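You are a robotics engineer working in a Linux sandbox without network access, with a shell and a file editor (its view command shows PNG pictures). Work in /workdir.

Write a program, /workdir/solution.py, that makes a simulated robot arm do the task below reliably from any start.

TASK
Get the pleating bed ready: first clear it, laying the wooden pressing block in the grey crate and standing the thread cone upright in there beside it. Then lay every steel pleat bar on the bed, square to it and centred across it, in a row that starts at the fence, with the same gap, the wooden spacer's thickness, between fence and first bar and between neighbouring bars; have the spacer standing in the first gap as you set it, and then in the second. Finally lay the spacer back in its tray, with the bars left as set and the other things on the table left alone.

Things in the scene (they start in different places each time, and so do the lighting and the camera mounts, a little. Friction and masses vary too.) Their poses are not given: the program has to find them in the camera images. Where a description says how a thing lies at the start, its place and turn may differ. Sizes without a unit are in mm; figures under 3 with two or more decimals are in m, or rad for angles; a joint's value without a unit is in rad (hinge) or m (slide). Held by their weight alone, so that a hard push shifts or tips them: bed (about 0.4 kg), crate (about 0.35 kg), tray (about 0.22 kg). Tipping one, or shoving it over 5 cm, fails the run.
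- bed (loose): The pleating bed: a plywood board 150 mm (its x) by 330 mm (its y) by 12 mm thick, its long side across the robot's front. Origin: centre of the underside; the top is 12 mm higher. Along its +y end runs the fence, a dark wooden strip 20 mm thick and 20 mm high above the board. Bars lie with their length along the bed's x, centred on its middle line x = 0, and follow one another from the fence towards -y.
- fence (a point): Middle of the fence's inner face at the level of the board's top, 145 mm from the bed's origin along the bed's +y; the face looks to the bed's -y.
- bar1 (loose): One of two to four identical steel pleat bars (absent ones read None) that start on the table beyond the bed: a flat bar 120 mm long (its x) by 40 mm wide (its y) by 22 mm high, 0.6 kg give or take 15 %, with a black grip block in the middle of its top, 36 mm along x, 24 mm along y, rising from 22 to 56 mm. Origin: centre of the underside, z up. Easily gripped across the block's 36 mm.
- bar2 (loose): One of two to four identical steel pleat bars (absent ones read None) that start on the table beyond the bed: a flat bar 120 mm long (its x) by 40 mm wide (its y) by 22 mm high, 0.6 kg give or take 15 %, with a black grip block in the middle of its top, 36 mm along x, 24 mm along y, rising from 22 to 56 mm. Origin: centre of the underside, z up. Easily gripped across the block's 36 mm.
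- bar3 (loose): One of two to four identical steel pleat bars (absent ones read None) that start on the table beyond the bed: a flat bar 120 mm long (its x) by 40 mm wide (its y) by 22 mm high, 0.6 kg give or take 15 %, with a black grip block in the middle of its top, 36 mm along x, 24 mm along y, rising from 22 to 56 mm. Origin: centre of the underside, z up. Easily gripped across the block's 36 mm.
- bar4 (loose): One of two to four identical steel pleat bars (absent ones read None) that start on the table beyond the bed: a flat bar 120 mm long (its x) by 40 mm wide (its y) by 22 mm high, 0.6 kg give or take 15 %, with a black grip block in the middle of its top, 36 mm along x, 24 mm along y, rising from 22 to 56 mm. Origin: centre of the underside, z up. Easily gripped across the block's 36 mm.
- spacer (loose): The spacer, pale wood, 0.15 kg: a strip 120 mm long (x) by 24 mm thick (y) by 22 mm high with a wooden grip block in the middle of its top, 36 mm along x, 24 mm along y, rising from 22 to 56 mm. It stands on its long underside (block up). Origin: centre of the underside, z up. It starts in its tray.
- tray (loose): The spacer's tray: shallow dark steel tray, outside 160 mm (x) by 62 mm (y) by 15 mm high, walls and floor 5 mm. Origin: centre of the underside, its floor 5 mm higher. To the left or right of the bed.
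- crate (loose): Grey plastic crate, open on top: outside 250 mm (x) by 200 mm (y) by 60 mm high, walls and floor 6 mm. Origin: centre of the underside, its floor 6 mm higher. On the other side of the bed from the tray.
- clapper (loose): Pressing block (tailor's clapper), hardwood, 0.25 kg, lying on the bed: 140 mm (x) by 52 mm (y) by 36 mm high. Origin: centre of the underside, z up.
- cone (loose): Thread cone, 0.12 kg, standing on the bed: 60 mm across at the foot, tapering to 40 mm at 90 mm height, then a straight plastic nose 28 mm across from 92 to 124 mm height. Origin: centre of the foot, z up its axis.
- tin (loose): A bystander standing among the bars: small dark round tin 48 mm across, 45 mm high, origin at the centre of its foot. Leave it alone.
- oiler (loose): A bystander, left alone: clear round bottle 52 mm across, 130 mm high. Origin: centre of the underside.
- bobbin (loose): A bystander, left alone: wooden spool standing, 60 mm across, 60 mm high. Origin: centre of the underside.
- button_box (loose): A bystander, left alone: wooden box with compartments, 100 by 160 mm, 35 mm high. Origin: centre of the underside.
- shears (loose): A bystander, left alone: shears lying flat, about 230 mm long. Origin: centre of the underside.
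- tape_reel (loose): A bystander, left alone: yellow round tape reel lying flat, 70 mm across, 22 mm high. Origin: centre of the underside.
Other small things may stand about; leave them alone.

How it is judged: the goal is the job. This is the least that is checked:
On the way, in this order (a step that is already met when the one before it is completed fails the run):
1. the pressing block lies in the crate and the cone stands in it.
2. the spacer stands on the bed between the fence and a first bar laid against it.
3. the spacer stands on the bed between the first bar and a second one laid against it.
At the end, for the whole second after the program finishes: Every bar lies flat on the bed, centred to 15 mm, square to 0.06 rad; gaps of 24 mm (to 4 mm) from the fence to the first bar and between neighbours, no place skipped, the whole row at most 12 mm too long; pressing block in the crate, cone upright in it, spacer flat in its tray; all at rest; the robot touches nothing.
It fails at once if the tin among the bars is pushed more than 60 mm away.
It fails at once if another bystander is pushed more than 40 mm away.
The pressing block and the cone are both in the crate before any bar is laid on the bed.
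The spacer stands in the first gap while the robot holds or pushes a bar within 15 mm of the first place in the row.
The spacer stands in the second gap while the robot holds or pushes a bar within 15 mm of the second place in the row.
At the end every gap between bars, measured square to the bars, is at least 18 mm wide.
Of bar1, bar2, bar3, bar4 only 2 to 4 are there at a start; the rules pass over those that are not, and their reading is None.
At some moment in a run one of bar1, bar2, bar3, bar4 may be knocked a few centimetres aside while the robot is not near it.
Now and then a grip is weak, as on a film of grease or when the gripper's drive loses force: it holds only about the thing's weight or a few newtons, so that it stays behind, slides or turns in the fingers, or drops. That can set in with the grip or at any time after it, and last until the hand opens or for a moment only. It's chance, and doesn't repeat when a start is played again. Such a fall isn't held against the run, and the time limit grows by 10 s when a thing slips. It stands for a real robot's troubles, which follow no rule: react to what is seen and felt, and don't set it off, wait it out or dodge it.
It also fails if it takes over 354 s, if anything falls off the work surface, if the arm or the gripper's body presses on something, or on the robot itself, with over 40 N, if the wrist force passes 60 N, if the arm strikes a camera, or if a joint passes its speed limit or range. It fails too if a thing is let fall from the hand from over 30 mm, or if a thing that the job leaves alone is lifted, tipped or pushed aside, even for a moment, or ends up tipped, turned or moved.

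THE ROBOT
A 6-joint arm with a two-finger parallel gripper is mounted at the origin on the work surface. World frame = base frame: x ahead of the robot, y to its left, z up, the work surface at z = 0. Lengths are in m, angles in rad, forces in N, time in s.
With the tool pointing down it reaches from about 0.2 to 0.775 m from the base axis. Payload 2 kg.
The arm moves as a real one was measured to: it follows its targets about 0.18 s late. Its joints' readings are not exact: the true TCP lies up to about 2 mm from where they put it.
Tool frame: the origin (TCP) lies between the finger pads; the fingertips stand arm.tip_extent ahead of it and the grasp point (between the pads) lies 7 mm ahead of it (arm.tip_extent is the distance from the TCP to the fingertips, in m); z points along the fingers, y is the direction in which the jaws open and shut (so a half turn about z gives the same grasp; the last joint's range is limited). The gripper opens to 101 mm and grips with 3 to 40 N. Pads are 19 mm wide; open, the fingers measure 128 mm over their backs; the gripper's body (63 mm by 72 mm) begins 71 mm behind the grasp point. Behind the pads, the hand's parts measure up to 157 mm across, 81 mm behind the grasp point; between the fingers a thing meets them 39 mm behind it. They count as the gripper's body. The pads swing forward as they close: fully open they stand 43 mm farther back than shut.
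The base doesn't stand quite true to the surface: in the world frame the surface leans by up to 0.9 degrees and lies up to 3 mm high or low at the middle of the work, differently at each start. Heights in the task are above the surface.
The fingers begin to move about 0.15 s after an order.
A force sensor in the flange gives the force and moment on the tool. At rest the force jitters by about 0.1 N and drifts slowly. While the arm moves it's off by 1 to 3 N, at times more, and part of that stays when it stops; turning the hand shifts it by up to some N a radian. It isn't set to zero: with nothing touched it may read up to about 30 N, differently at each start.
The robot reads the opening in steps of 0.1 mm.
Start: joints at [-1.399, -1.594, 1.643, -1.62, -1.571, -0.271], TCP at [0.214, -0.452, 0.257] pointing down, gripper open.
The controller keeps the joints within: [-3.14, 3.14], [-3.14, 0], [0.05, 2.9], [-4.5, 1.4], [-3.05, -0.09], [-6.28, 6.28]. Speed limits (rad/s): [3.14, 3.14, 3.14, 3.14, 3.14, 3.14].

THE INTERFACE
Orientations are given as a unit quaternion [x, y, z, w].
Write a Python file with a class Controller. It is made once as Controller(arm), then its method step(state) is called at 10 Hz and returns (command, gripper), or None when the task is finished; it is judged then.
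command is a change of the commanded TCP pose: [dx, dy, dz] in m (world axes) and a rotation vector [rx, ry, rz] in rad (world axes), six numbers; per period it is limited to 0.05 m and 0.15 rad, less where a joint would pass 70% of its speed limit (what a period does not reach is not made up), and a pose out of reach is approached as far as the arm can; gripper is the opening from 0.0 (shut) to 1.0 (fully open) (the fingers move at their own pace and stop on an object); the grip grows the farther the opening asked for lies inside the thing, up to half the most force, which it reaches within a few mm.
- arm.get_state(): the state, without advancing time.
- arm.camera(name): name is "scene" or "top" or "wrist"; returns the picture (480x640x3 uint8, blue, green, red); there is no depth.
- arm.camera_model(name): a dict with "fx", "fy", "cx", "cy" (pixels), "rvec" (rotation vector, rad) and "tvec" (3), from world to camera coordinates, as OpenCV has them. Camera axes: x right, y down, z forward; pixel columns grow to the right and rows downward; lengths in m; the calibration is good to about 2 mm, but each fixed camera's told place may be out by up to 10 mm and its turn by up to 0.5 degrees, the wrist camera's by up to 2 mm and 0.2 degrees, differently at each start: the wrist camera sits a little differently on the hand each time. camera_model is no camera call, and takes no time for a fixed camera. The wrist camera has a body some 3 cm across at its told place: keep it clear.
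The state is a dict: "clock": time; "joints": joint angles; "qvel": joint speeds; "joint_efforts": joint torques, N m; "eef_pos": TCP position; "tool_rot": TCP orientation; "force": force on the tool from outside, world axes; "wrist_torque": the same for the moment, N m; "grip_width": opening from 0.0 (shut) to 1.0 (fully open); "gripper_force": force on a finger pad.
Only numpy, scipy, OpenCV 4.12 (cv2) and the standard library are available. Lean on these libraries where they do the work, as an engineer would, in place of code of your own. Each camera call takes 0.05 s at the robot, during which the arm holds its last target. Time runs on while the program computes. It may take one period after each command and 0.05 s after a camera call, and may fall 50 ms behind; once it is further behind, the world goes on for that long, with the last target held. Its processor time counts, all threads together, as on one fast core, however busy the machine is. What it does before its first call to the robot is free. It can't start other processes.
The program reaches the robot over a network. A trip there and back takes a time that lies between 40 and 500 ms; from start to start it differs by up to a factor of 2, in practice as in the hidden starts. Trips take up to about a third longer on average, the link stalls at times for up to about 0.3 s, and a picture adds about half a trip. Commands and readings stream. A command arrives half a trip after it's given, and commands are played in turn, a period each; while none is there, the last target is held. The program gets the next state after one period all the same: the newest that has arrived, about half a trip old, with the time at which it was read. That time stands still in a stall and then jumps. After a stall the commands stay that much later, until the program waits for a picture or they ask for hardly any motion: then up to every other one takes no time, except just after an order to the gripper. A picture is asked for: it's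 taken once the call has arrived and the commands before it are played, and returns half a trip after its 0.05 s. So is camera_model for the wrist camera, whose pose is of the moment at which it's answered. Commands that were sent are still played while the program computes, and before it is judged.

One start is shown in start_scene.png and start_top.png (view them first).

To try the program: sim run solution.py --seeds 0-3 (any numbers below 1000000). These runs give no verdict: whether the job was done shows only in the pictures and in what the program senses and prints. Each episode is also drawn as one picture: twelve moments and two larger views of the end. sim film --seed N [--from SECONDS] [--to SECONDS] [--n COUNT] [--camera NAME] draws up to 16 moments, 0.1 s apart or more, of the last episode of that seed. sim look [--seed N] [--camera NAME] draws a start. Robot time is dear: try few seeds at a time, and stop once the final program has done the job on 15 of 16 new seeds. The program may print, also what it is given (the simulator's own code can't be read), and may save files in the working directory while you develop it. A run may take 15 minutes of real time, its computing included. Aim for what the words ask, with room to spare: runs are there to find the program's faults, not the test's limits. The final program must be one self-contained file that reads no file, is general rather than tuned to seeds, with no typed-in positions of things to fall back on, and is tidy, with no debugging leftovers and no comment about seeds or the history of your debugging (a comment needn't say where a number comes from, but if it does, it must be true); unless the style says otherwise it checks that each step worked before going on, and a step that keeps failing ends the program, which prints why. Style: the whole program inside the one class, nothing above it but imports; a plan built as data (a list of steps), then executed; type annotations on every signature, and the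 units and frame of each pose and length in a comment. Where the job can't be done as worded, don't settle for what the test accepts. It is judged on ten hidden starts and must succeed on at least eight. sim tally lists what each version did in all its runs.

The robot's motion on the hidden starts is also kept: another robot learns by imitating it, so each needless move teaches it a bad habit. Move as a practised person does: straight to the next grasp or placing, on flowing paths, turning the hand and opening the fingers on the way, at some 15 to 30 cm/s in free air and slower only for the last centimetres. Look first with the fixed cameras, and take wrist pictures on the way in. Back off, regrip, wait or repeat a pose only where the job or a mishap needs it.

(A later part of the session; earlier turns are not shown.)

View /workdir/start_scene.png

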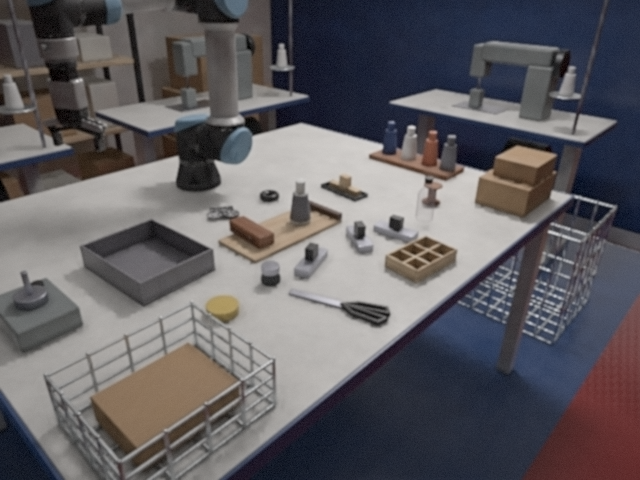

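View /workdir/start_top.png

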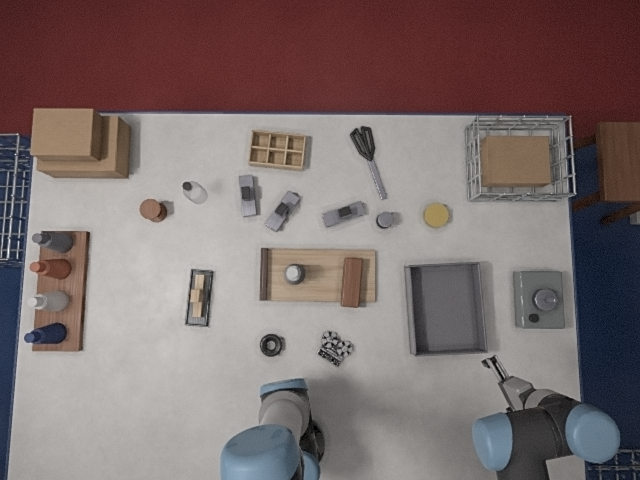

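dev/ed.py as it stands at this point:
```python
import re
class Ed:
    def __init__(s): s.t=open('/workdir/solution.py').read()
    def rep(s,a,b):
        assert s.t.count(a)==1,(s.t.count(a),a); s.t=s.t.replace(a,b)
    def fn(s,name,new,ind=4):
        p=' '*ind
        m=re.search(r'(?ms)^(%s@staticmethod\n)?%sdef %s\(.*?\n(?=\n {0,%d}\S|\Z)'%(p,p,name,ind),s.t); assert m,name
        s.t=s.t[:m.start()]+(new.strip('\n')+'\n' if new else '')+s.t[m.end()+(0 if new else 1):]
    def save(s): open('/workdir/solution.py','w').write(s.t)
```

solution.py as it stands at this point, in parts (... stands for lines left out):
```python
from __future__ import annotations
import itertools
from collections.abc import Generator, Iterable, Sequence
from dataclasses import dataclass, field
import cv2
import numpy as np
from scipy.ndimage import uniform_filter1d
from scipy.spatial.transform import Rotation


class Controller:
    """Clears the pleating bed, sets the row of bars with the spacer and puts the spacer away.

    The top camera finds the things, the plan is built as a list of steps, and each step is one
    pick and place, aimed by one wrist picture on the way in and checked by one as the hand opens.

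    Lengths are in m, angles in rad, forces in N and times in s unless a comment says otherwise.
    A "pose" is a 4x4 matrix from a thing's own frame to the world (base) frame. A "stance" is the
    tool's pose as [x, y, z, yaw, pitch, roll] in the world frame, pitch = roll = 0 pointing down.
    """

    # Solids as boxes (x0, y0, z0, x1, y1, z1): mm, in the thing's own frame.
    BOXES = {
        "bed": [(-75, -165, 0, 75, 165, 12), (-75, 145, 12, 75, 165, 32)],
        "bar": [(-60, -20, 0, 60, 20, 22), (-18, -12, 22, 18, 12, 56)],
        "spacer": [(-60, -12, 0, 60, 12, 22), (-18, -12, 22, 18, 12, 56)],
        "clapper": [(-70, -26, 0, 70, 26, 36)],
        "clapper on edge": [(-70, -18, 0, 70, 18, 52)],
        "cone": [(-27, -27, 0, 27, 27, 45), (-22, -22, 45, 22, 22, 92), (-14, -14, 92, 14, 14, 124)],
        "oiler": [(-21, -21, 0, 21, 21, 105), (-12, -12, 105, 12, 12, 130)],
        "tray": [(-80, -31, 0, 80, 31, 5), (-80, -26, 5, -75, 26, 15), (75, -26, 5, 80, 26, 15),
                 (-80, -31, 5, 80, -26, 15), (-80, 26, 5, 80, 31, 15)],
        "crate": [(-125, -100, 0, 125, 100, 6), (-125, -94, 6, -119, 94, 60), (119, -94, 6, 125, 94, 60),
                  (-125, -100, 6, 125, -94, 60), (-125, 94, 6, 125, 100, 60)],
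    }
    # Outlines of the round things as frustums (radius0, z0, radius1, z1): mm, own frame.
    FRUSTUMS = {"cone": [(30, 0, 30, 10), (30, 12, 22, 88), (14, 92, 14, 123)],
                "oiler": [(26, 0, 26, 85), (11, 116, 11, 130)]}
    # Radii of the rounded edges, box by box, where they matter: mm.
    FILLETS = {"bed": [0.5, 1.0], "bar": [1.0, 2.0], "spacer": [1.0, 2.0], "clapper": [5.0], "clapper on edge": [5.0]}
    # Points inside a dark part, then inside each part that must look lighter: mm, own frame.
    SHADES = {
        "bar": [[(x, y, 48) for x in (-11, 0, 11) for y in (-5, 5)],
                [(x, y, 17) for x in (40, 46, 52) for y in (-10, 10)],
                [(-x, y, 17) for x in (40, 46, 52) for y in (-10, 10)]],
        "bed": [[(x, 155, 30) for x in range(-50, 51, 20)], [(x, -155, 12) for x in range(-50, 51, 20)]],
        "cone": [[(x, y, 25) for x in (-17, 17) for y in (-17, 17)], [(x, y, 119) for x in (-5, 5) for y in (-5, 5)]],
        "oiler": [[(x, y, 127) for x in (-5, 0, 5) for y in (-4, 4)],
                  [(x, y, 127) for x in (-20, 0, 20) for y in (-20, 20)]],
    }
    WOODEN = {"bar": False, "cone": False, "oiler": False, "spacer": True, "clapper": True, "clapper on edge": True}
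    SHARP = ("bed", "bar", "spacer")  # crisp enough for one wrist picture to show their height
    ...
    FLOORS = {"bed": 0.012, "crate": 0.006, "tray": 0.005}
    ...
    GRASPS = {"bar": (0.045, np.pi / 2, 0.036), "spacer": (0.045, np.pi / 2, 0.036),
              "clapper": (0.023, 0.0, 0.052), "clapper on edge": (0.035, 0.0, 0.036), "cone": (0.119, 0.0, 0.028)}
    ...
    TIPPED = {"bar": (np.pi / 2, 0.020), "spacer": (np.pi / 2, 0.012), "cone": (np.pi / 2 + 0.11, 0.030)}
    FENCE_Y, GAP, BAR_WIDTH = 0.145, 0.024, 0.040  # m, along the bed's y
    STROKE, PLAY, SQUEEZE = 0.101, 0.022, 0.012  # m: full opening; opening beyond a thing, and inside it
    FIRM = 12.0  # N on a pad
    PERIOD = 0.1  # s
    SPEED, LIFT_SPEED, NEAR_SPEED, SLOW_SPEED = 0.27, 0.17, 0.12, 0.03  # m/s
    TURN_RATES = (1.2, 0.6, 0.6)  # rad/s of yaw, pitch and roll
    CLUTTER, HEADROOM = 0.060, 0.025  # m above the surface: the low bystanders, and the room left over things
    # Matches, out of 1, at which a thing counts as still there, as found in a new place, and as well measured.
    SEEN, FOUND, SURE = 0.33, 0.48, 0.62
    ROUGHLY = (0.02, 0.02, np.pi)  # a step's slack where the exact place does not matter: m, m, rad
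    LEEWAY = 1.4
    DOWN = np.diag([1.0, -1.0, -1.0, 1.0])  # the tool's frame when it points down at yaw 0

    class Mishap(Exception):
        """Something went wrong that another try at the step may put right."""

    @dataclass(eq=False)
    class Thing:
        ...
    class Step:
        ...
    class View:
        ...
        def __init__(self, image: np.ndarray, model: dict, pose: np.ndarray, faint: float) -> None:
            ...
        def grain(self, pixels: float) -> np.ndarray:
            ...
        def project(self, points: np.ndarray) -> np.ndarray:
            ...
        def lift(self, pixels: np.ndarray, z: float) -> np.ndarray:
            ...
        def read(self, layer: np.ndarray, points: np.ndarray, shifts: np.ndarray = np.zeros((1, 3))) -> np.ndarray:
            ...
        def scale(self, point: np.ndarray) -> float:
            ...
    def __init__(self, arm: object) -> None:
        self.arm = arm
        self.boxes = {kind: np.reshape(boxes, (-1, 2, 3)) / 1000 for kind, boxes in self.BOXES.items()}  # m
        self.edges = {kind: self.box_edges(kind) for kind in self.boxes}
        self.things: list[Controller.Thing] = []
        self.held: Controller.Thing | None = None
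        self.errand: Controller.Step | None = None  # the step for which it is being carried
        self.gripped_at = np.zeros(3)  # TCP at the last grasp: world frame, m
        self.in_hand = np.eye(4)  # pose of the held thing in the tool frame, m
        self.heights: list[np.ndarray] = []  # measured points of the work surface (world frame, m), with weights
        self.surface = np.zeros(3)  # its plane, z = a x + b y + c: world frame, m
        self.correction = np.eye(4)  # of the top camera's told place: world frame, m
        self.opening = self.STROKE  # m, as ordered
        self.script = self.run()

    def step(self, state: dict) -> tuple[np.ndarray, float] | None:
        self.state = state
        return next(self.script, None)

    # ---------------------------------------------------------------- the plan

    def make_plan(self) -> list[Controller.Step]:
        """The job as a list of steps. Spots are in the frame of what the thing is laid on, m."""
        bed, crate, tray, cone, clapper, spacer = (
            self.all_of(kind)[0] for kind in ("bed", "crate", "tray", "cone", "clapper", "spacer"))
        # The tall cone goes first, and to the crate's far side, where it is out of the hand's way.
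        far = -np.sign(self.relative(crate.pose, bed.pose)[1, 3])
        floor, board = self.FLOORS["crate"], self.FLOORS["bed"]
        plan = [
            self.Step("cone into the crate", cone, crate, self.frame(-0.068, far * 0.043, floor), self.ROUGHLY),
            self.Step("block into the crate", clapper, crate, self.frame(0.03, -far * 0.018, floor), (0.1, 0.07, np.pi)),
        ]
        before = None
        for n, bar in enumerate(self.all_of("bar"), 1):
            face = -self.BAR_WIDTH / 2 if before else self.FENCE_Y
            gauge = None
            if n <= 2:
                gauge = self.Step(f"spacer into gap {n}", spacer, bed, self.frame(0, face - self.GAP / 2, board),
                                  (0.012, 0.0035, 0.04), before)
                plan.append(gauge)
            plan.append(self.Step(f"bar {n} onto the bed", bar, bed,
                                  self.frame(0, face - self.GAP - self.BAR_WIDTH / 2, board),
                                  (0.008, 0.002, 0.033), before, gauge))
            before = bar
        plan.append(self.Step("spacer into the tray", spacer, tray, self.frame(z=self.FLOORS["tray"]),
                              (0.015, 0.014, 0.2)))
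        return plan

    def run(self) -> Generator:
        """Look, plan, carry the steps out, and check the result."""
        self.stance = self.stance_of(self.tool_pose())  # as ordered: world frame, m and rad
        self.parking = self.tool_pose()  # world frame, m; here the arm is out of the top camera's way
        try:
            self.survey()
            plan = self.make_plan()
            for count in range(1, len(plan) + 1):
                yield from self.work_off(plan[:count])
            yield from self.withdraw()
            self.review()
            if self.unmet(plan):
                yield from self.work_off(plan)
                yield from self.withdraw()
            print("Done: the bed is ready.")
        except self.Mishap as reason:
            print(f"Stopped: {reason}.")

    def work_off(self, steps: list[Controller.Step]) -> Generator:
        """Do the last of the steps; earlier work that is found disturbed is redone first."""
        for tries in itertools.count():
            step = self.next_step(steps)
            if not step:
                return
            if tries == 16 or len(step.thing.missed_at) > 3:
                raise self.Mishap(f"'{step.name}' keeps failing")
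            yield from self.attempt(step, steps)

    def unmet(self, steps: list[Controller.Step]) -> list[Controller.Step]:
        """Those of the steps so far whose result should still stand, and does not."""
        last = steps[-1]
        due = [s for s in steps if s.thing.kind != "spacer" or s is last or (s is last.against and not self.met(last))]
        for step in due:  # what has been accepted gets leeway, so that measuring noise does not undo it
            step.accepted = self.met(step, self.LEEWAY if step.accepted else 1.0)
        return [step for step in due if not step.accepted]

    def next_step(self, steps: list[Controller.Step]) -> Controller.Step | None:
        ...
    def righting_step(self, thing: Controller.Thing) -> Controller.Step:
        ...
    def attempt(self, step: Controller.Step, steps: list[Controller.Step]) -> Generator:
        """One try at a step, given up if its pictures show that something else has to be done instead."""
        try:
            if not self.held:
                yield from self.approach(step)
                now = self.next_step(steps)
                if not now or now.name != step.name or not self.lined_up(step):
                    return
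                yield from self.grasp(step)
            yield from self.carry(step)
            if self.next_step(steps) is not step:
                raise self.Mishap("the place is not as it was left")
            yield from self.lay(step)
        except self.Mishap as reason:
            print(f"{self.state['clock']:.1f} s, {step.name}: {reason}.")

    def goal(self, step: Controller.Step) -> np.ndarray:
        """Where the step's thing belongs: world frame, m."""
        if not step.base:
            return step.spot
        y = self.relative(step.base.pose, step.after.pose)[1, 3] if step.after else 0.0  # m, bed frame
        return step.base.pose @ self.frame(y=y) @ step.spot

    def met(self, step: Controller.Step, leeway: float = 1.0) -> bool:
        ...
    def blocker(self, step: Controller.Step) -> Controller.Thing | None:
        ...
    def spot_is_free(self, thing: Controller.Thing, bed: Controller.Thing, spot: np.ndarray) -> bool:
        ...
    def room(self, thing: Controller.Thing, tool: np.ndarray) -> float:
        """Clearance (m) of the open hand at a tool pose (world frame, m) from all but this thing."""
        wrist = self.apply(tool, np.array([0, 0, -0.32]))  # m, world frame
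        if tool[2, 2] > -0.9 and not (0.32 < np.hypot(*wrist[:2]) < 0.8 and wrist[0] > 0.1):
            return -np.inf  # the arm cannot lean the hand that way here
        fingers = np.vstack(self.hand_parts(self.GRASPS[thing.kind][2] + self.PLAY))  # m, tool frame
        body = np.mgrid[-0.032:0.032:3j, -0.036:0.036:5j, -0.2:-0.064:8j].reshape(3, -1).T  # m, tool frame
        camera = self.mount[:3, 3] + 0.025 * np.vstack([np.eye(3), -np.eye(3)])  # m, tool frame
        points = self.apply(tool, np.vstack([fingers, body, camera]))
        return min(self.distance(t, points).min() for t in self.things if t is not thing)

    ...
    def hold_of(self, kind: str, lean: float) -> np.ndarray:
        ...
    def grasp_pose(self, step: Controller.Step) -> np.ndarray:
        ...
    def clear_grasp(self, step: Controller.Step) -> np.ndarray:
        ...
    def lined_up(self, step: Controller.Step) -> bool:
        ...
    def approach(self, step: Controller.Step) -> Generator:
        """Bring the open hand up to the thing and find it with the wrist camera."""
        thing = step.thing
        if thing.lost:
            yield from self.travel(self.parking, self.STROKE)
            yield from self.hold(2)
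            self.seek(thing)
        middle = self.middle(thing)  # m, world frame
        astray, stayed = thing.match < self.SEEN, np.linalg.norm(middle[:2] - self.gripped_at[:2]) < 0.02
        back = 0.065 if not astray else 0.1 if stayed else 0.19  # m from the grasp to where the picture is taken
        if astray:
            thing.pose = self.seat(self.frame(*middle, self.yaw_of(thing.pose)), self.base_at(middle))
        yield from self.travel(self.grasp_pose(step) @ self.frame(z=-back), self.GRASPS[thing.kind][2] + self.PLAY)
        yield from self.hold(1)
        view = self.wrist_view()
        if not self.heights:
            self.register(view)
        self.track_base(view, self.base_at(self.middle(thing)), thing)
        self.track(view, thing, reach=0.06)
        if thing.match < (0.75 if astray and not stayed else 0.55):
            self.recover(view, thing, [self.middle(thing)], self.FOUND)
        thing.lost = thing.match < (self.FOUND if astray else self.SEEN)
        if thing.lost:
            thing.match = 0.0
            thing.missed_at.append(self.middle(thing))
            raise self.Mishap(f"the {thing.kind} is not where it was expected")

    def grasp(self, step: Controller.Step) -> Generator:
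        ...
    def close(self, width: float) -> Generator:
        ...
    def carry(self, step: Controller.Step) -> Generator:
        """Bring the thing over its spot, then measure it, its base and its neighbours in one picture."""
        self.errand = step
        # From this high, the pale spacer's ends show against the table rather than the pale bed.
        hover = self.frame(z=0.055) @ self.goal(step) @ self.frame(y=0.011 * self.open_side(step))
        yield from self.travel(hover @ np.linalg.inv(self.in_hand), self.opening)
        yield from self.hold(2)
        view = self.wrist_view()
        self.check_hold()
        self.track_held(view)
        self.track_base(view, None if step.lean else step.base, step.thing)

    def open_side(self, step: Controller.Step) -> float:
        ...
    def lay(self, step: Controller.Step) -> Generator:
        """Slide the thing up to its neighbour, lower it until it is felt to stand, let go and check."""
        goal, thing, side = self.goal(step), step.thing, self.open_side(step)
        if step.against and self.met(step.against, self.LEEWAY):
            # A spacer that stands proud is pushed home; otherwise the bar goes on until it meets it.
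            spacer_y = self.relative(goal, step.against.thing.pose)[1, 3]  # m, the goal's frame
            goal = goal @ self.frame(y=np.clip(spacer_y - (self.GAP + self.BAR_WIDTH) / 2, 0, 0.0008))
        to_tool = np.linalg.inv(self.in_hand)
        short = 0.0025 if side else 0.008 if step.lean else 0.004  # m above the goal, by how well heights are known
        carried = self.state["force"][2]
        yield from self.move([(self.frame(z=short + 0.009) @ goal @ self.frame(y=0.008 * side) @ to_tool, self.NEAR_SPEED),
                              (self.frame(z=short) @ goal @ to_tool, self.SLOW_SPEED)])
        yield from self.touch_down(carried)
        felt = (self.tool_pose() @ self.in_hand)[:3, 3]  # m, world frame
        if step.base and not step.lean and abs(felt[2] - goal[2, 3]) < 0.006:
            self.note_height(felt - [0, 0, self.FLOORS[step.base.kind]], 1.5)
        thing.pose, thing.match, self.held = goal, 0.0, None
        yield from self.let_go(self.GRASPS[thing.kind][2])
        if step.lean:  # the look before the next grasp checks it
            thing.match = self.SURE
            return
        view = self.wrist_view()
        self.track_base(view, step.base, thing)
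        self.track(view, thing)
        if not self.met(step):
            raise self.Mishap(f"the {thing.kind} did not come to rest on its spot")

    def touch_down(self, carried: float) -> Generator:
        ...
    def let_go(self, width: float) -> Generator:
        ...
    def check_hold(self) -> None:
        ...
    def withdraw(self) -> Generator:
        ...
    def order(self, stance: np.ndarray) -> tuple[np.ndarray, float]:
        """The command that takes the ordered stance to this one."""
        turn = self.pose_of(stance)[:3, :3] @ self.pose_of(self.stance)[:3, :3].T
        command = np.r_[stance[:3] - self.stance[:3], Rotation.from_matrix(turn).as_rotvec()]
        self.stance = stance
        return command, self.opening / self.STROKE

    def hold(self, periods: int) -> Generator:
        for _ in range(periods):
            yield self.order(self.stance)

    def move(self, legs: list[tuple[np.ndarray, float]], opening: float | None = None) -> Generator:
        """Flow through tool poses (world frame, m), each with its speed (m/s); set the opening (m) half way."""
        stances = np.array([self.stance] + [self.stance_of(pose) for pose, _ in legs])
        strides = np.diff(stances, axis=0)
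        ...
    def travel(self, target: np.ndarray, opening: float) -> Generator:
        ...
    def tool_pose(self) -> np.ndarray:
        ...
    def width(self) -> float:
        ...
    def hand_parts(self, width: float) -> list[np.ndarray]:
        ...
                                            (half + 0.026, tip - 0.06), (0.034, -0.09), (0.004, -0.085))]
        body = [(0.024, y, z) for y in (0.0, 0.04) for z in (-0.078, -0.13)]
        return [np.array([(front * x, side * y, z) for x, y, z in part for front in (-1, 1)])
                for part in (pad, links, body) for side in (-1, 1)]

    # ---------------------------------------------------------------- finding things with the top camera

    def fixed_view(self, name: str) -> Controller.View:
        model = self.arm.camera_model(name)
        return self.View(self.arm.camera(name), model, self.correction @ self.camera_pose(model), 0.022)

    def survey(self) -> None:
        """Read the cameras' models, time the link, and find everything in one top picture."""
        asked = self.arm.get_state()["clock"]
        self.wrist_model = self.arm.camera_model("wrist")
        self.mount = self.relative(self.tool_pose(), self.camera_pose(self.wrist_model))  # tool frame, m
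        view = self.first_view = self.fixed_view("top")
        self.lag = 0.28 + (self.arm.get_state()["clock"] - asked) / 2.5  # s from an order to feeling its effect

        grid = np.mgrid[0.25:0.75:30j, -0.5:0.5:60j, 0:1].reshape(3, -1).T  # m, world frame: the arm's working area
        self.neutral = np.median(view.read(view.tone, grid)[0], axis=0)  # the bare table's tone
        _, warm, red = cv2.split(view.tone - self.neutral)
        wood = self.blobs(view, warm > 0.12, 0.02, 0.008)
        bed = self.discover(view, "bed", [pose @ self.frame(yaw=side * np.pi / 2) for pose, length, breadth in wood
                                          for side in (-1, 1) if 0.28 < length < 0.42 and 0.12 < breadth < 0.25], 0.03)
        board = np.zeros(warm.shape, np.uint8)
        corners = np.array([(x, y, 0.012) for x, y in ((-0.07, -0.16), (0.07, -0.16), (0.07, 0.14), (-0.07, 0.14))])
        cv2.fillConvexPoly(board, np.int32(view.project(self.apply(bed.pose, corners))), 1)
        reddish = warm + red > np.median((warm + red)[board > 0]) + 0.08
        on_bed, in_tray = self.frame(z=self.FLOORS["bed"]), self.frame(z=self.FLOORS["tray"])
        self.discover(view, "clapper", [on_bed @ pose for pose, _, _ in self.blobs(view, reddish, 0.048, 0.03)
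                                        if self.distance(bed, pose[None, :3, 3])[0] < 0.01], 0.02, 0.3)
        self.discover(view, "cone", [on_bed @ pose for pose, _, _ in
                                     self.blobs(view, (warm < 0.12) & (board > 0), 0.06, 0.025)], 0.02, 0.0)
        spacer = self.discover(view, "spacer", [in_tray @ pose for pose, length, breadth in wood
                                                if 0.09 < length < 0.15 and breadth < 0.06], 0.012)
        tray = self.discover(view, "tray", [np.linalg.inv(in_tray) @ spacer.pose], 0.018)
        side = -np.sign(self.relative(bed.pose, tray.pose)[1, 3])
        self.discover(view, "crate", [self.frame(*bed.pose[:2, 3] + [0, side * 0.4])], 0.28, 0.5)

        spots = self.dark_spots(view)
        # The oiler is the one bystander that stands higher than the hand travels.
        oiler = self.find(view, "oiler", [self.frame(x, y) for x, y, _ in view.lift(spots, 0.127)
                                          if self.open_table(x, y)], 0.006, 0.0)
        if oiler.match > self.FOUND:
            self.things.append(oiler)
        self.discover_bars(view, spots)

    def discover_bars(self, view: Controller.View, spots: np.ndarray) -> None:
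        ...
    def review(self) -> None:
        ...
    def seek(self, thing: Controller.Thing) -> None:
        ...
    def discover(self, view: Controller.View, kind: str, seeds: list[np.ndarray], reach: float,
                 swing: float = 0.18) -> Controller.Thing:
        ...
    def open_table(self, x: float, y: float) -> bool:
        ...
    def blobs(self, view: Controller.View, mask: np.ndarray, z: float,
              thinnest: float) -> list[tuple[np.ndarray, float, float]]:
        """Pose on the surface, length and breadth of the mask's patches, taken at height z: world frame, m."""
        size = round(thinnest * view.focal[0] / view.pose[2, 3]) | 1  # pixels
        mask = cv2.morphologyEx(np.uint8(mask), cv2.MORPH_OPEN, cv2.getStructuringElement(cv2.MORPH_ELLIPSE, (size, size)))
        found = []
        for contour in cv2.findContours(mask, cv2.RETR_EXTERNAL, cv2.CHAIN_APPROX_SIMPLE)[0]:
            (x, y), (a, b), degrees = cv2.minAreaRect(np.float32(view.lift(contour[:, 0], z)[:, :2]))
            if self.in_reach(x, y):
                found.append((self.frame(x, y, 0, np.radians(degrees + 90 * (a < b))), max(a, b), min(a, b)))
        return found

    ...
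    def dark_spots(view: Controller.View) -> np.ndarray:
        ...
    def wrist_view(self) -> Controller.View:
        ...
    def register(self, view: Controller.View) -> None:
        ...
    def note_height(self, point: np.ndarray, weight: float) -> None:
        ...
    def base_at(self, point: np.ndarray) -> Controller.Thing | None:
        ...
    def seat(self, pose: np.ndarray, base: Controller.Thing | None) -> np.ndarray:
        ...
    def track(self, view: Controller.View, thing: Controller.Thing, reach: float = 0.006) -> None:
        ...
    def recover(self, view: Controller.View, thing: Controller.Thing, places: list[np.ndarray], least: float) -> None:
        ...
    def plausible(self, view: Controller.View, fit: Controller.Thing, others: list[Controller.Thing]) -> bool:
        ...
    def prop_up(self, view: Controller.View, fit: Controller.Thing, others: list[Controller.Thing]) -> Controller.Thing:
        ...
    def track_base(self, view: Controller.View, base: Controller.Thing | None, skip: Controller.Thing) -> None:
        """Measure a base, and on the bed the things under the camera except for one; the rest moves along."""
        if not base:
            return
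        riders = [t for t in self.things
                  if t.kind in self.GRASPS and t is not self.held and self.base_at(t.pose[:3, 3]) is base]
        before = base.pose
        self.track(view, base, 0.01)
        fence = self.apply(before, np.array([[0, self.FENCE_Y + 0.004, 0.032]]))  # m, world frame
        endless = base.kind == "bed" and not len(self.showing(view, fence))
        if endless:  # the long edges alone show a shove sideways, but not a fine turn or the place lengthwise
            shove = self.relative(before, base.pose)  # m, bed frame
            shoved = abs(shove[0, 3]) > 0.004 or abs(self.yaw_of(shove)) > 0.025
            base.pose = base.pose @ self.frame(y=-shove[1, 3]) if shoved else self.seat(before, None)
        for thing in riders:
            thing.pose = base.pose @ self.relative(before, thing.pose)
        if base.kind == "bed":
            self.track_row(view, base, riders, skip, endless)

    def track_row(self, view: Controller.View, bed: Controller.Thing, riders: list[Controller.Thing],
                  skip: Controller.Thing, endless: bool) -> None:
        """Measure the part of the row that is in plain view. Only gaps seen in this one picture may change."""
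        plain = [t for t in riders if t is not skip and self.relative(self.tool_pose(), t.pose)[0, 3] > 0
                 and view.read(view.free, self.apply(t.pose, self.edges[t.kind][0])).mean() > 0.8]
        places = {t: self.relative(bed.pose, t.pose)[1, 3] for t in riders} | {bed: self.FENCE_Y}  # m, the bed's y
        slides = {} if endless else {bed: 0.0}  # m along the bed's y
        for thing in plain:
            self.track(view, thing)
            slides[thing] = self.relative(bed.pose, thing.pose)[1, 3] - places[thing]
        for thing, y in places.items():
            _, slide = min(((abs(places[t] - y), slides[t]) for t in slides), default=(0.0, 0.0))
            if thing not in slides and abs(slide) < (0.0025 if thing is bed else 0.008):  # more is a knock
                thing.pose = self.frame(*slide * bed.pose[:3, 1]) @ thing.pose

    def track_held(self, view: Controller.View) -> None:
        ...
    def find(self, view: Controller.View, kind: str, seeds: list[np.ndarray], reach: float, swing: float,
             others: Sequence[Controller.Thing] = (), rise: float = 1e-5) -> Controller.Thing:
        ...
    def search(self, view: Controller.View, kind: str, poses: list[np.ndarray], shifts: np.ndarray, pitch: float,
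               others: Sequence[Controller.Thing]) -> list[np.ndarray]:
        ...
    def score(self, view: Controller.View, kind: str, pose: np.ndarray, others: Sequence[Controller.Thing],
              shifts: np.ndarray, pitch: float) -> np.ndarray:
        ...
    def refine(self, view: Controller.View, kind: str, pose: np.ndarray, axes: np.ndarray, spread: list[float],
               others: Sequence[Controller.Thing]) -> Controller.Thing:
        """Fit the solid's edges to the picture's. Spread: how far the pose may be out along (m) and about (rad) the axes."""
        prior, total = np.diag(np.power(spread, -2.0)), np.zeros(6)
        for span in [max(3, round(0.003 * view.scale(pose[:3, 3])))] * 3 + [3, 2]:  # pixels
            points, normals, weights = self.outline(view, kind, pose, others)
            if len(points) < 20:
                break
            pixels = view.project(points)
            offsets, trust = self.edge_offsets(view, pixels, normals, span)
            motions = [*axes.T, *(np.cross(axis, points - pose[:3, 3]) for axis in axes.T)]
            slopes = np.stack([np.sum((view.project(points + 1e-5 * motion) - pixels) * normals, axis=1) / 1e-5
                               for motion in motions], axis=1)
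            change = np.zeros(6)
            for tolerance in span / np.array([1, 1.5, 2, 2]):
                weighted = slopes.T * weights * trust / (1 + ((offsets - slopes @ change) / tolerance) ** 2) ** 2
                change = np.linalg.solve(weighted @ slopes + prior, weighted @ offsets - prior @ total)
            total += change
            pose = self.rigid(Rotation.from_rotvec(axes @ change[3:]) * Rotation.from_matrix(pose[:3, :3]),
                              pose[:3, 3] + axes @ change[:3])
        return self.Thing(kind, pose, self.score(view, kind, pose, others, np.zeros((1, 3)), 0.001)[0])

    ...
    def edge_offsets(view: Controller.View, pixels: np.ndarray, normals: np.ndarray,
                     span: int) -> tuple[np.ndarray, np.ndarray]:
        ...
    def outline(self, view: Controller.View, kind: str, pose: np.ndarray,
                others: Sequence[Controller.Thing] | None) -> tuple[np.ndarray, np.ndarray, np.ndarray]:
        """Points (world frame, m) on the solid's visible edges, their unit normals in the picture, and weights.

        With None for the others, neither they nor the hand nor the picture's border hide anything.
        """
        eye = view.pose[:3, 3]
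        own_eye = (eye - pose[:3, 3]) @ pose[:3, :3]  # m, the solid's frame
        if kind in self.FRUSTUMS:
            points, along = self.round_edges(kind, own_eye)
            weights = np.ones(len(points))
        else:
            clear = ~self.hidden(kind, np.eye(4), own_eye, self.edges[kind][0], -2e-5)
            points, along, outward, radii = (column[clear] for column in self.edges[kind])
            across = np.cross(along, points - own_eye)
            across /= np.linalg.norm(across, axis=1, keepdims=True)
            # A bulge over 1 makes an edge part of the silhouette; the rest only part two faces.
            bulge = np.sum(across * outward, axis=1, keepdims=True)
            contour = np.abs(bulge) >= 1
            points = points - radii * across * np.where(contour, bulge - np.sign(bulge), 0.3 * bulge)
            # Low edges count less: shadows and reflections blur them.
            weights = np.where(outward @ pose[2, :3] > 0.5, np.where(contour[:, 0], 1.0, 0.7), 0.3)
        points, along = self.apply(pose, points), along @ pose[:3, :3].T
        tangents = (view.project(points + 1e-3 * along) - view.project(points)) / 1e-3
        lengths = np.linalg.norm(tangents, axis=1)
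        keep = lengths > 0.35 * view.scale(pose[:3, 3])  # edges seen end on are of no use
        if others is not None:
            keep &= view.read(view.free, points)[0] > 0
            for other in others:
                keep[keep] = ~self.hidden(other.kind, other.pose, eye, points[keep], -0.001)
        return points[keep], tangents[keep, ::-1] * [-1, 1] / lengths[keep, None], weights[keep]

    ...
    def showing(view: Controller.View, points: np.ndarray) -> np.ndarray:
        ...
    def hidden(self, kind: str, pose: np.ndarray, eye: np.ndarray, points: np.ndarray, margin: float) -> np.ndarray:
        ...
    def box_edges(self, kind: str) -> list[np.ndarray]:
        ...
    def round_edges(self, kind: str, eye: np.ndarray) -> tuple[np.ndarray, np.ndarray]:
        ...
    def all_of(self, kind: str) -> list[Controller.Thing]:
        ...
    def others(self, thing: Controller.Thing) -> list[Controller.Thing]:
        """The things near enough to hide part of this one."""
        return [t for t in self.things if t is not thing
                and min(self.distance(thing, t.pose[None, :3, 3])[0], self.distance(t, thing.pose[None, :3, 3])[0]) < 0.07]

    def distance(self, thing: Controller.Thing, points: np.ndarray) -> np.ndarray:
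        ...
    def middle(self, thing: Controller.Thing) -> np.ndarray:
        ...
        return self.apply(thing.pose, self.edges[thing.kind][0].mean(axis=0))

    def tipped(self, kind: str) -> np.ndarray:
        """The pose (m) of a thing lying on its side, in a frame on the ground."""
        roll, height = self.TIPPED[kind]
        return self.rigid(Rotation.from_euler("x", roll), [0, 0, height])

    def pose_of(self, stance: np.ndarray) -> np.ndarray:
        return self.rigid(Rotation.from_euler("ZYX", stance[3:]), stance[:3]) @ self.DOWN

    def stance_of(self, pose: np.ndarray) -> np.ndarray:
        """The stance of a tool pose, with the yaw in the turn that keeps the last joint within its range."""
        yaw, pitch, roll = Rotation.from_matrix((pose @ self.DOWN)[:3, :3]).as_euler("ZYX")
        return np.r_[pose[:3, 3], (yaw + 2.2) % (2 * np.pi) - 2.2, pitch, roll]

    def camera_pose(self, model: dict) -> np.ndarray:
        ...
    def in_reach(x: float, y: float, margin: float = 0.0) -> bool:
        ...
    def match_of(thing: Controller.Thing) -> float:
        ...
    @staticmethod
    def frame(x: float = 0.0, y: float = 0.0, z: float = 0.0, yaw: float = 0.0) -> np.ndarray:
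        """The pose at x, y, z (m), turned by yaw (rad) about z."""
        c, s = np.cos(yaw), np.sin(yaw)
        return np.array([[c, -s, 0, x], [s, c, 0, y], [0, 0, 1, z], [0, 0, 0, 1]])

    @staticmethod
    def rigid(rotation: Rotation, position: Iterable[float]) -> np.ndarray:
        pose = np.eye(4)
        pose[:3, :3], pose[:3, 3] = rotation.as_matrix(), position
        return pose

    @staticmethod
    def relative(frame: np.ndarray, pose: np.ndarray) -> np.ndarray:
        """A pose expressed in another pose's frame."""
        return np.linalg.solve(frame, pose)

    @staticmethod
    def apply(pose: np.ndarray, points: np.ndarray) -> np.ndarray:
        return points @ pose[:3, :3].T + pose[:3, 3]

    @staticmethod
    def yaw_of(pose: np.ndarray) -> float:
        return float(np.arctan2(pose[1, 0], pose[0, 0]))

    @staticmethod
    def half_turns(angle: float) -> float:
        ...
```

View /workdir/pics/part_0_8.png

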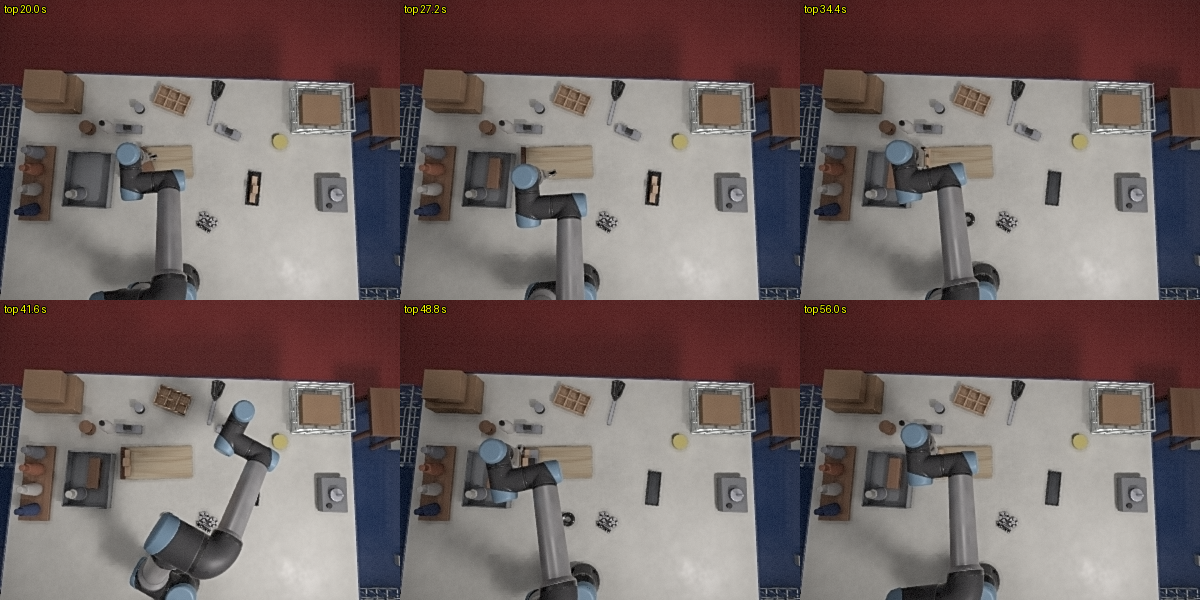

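```bash
cd /workdir/dev && cp ../solution.py pre_tidy.py && cat > e2.py <<'E'
from ed import Ed
e=Ed()
W="m, world frame"
C={132:"m, camera frame",179:"m, crate and bed frames",186:"m, the bed's y",260:"m, bed frame",292:"m, m, rad",
298:W,306:"m, bed frame",309:W,320:W,327:"m and rad, the thing's frame",332:"m, the thing's frame",339:"rad",349:W,389:W,
412:"s",440:W,445:"the tool's pose in the thing's frame, m",447:"N, world frame",480:"s",503:"m and rad, world axes",
513:"m and rad, world frame",519:"s",522:"N, world frame",534:W,535:W,556:"m",573:"s",589:"m, above the surface",600:"pixels",671:W,699:W,
736:W,738:"m, base's frame",747:W,754:"rad",768:"m, own frame",781:W,796:W,807:W,810:W,820:W,850:W,877:"m",879:"m",880:W,955:"pixels",972:W,
1005:"m, the solid's frame",1013:"m, own frame",1031:"m, own frame",1063:"m, own frame",1073:"rad, m",975:"m, the solid's frame",988:W,989:"pixels per m",844:"m"}
L=e.t.split('\n')
for n,c in C.items():
    new=L[n-1]+"  # "+c
    if len(new)>120: print('long',n,len(new))
    else: L[n-1]=new
e.t='\n'.join(L)
e.rep("    LEEWAY = 1.4\n","    LEEWAY = 1.4  # factor on the slack of accepted work, so that measuring noise does not undo it\n")
e.rep("        for step in due:  # what has been accepted gets leeway, so that measuring noise does not undo it\n","        for step in due:\n")
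e.rep("""            self.Step("block into the crate", clapper, crate, self.frame(0.03, -far * 0.018, floor), (0.1, 0.07, np.pi)),""",
"""            self.Step("block into the crate", clapper, crate, self.frame(0.03, -far * 0.018, floor),
                      (0.1, 0.07, np.pi)),""")
e.rep("""        yield from self.move([(self.frame(z=short + 0.009) @ goal @ self.frame(y=0.008 * side) @ to_tool, self.NEAR_SPEED),
                              (self.frame(z=short) @ goal @ to_tool, self.SLOW_SPEED)])""",
"""        above = self.frame(z=short) @ goal  # m, world frame
        beside = self.frame(z=0.009) @ above @ self.frame(y=0.008 * side)  # m, world frame
        yield from self.move([(beside @ to_tool, self.NEAR_SPEED), (above @ to_tool, self.SLOW_SPEED)])""")
e.rep("""        mask = cv2.morphologyEx(np.uint8(mask), cv2.MORPH_OPEN, cv2.getStructuringElement(cv2.MORPH_ELLIPSE, (size, size)))""",
"""        disc = cv2.getStructuringElement(cv2.MORPH_ELLIPSE, (size, size))
        mask = cv2.morphologyEx(np.uint8(mask), cv2.MORPH_OPEN, disc)""")
e.rep('''"""Fit the solid's edges to the picture's. Spread: how far the pose may be out along (m) and about (rad) the axes."""''',
'''"""Fit the solid's edges to the picture's, starting from a pose (world frame, m).

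        The spread says how far that pose may be out along (m) and about (rad) the axes.
        """''')
e.rep("""        return [t for t in self.things if t is not thing
                and min(self.distance(thing, t.pose[None, :3, 3])[0], self.distance(t, thing.pose[None, :3, 3])[0]) < 0.07]""",
"""        return [t for t in self.things if t is not thing
                and any(self.distance(a, b.pose[None, :3, 3])[0] < 0.07 for a, b in ((thing, t), (t, thing)))]""")
e.rep("""        # From this high, the pale spacer's ends show against the table rather than the pale bed.
""","""        # World frame, m. From this high, the pale spacer's ends show against the table rather than the pale bed.
""")
e.rep("""        corners = np.array([(x, y, 0.012) for x, y in ((-0.07, -0.16), (0.07, -0.16), (0.07, 0.14), (-0.07, 0.14))])
""","""        corners = np.array([(-70, -160, 12), (70, -160, 12), (70, 140, 12), (-70, 140, 12)]) / 1000  # m, bed frame
""")
e.rep("""        self.script = self.run()
""","""        self.trouble = "its result does not stay"  # why the last try at a step failed
        self.script = self.run()
""")
e.rep("""keeps failing")""","""keeps failing: {self.trouble}")""")
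e.rep("""        except self.Mishap as reason:
            print(f"{self.state""","""        except self.Mishap as reason:
            self.trouble = str(reason)
            print(f"{self.state""")
e.rep("""float] | None:
        self.state = state""",'''float] | None:
        """The next change of the TCP's pose (world axes, m and rad) and opening (0 to 1); None at the end."""
        self.state = state''')
e.rep("""    def hold(self, periods: int) -> Generator:
""",'''    def hold(self, periods: int) -> Generator:
        """Keep the ordered stance."""
''')
e.rep("""    def pose_of(self, stance: np.ndarray) -> np.ndarray:
""",'''    def pose_of(self, stance: np.ndarray) -> np.ndarray:
        """The tool pose of a stance: world frame, m."""
''')
e.rep("""position: Iterable[float]) -> np.ndarray:
""",'''position: Iterable[float]) -> np.ndarray:
        """The pose with this rotation and position (m)."""
''')
e.rep("""    def apply(pose: np.ndarray, points: np.ndarray) -> np.ndarray:
""",'''    def apply(pose: np.ndarray, points: np.ndarray) -> np.ndarray:
        """Points (m) taken from a pose's own frame into the frame that the pose is given in."""
''')
e.rep("""    def fixed_view(self, name: str) -> Controller.View:
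""",'''    def fixed_view(self, name: str) -> Controller.View:
        """A picture from the top or the scene camera."""
''')
e.rep("""    pick and place, aimed by one wrist picture on the way in and checked by one as the hand opens.
""","""    pick and place, aimed by a wrist picture on each way in and checked by one as the hand opens.
""")
e.save()
E
python3 e2.py; cd ..; awk 'length>120{print NR": "length}' solution.py; python3 - <<'E'
import ast
t=ast.parse(open('solution.py').read())
src=open('solution.py').read()
for f in ast.walk(t):
    if isinstance(f,ast.FunctionDef):
        if f.returns is None: print('ret',f.name)
        names={n.id for n in ast.walk(f) if isinstance(n,ast.Name) and isinstance(n.ctx,ast.Load)}
        for a in f.args.args:
            if a.arg!='self' and a.annotation is None: print('ann',f.name,a.arg)
            if a.arg not in names: print('unused arg',f.name,a.arg)
        for n in ast.walk(f):
            if isinstance(n,ast.Name) and isinstance(n.ctx,ast.Store) and n.id not in names and n.id!='_': print('unused',f.name,n.id)
        if src.count('.'+f.name)==0: print('uncalled',f.name)
import re
for a in set(re.findall(r'\b[A-Z_]{3,}\b',src)):
    if '.'+a not in src: print('const',a)
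E
grep -n "def at \|def scale\|lambda" solution.py
```

```text
long 754 125
uncalled __init__
uncalled step
uncalled __init__
const ZYX
const TCP
148:        def scale(self, point: np.ndarray) -> float:
```

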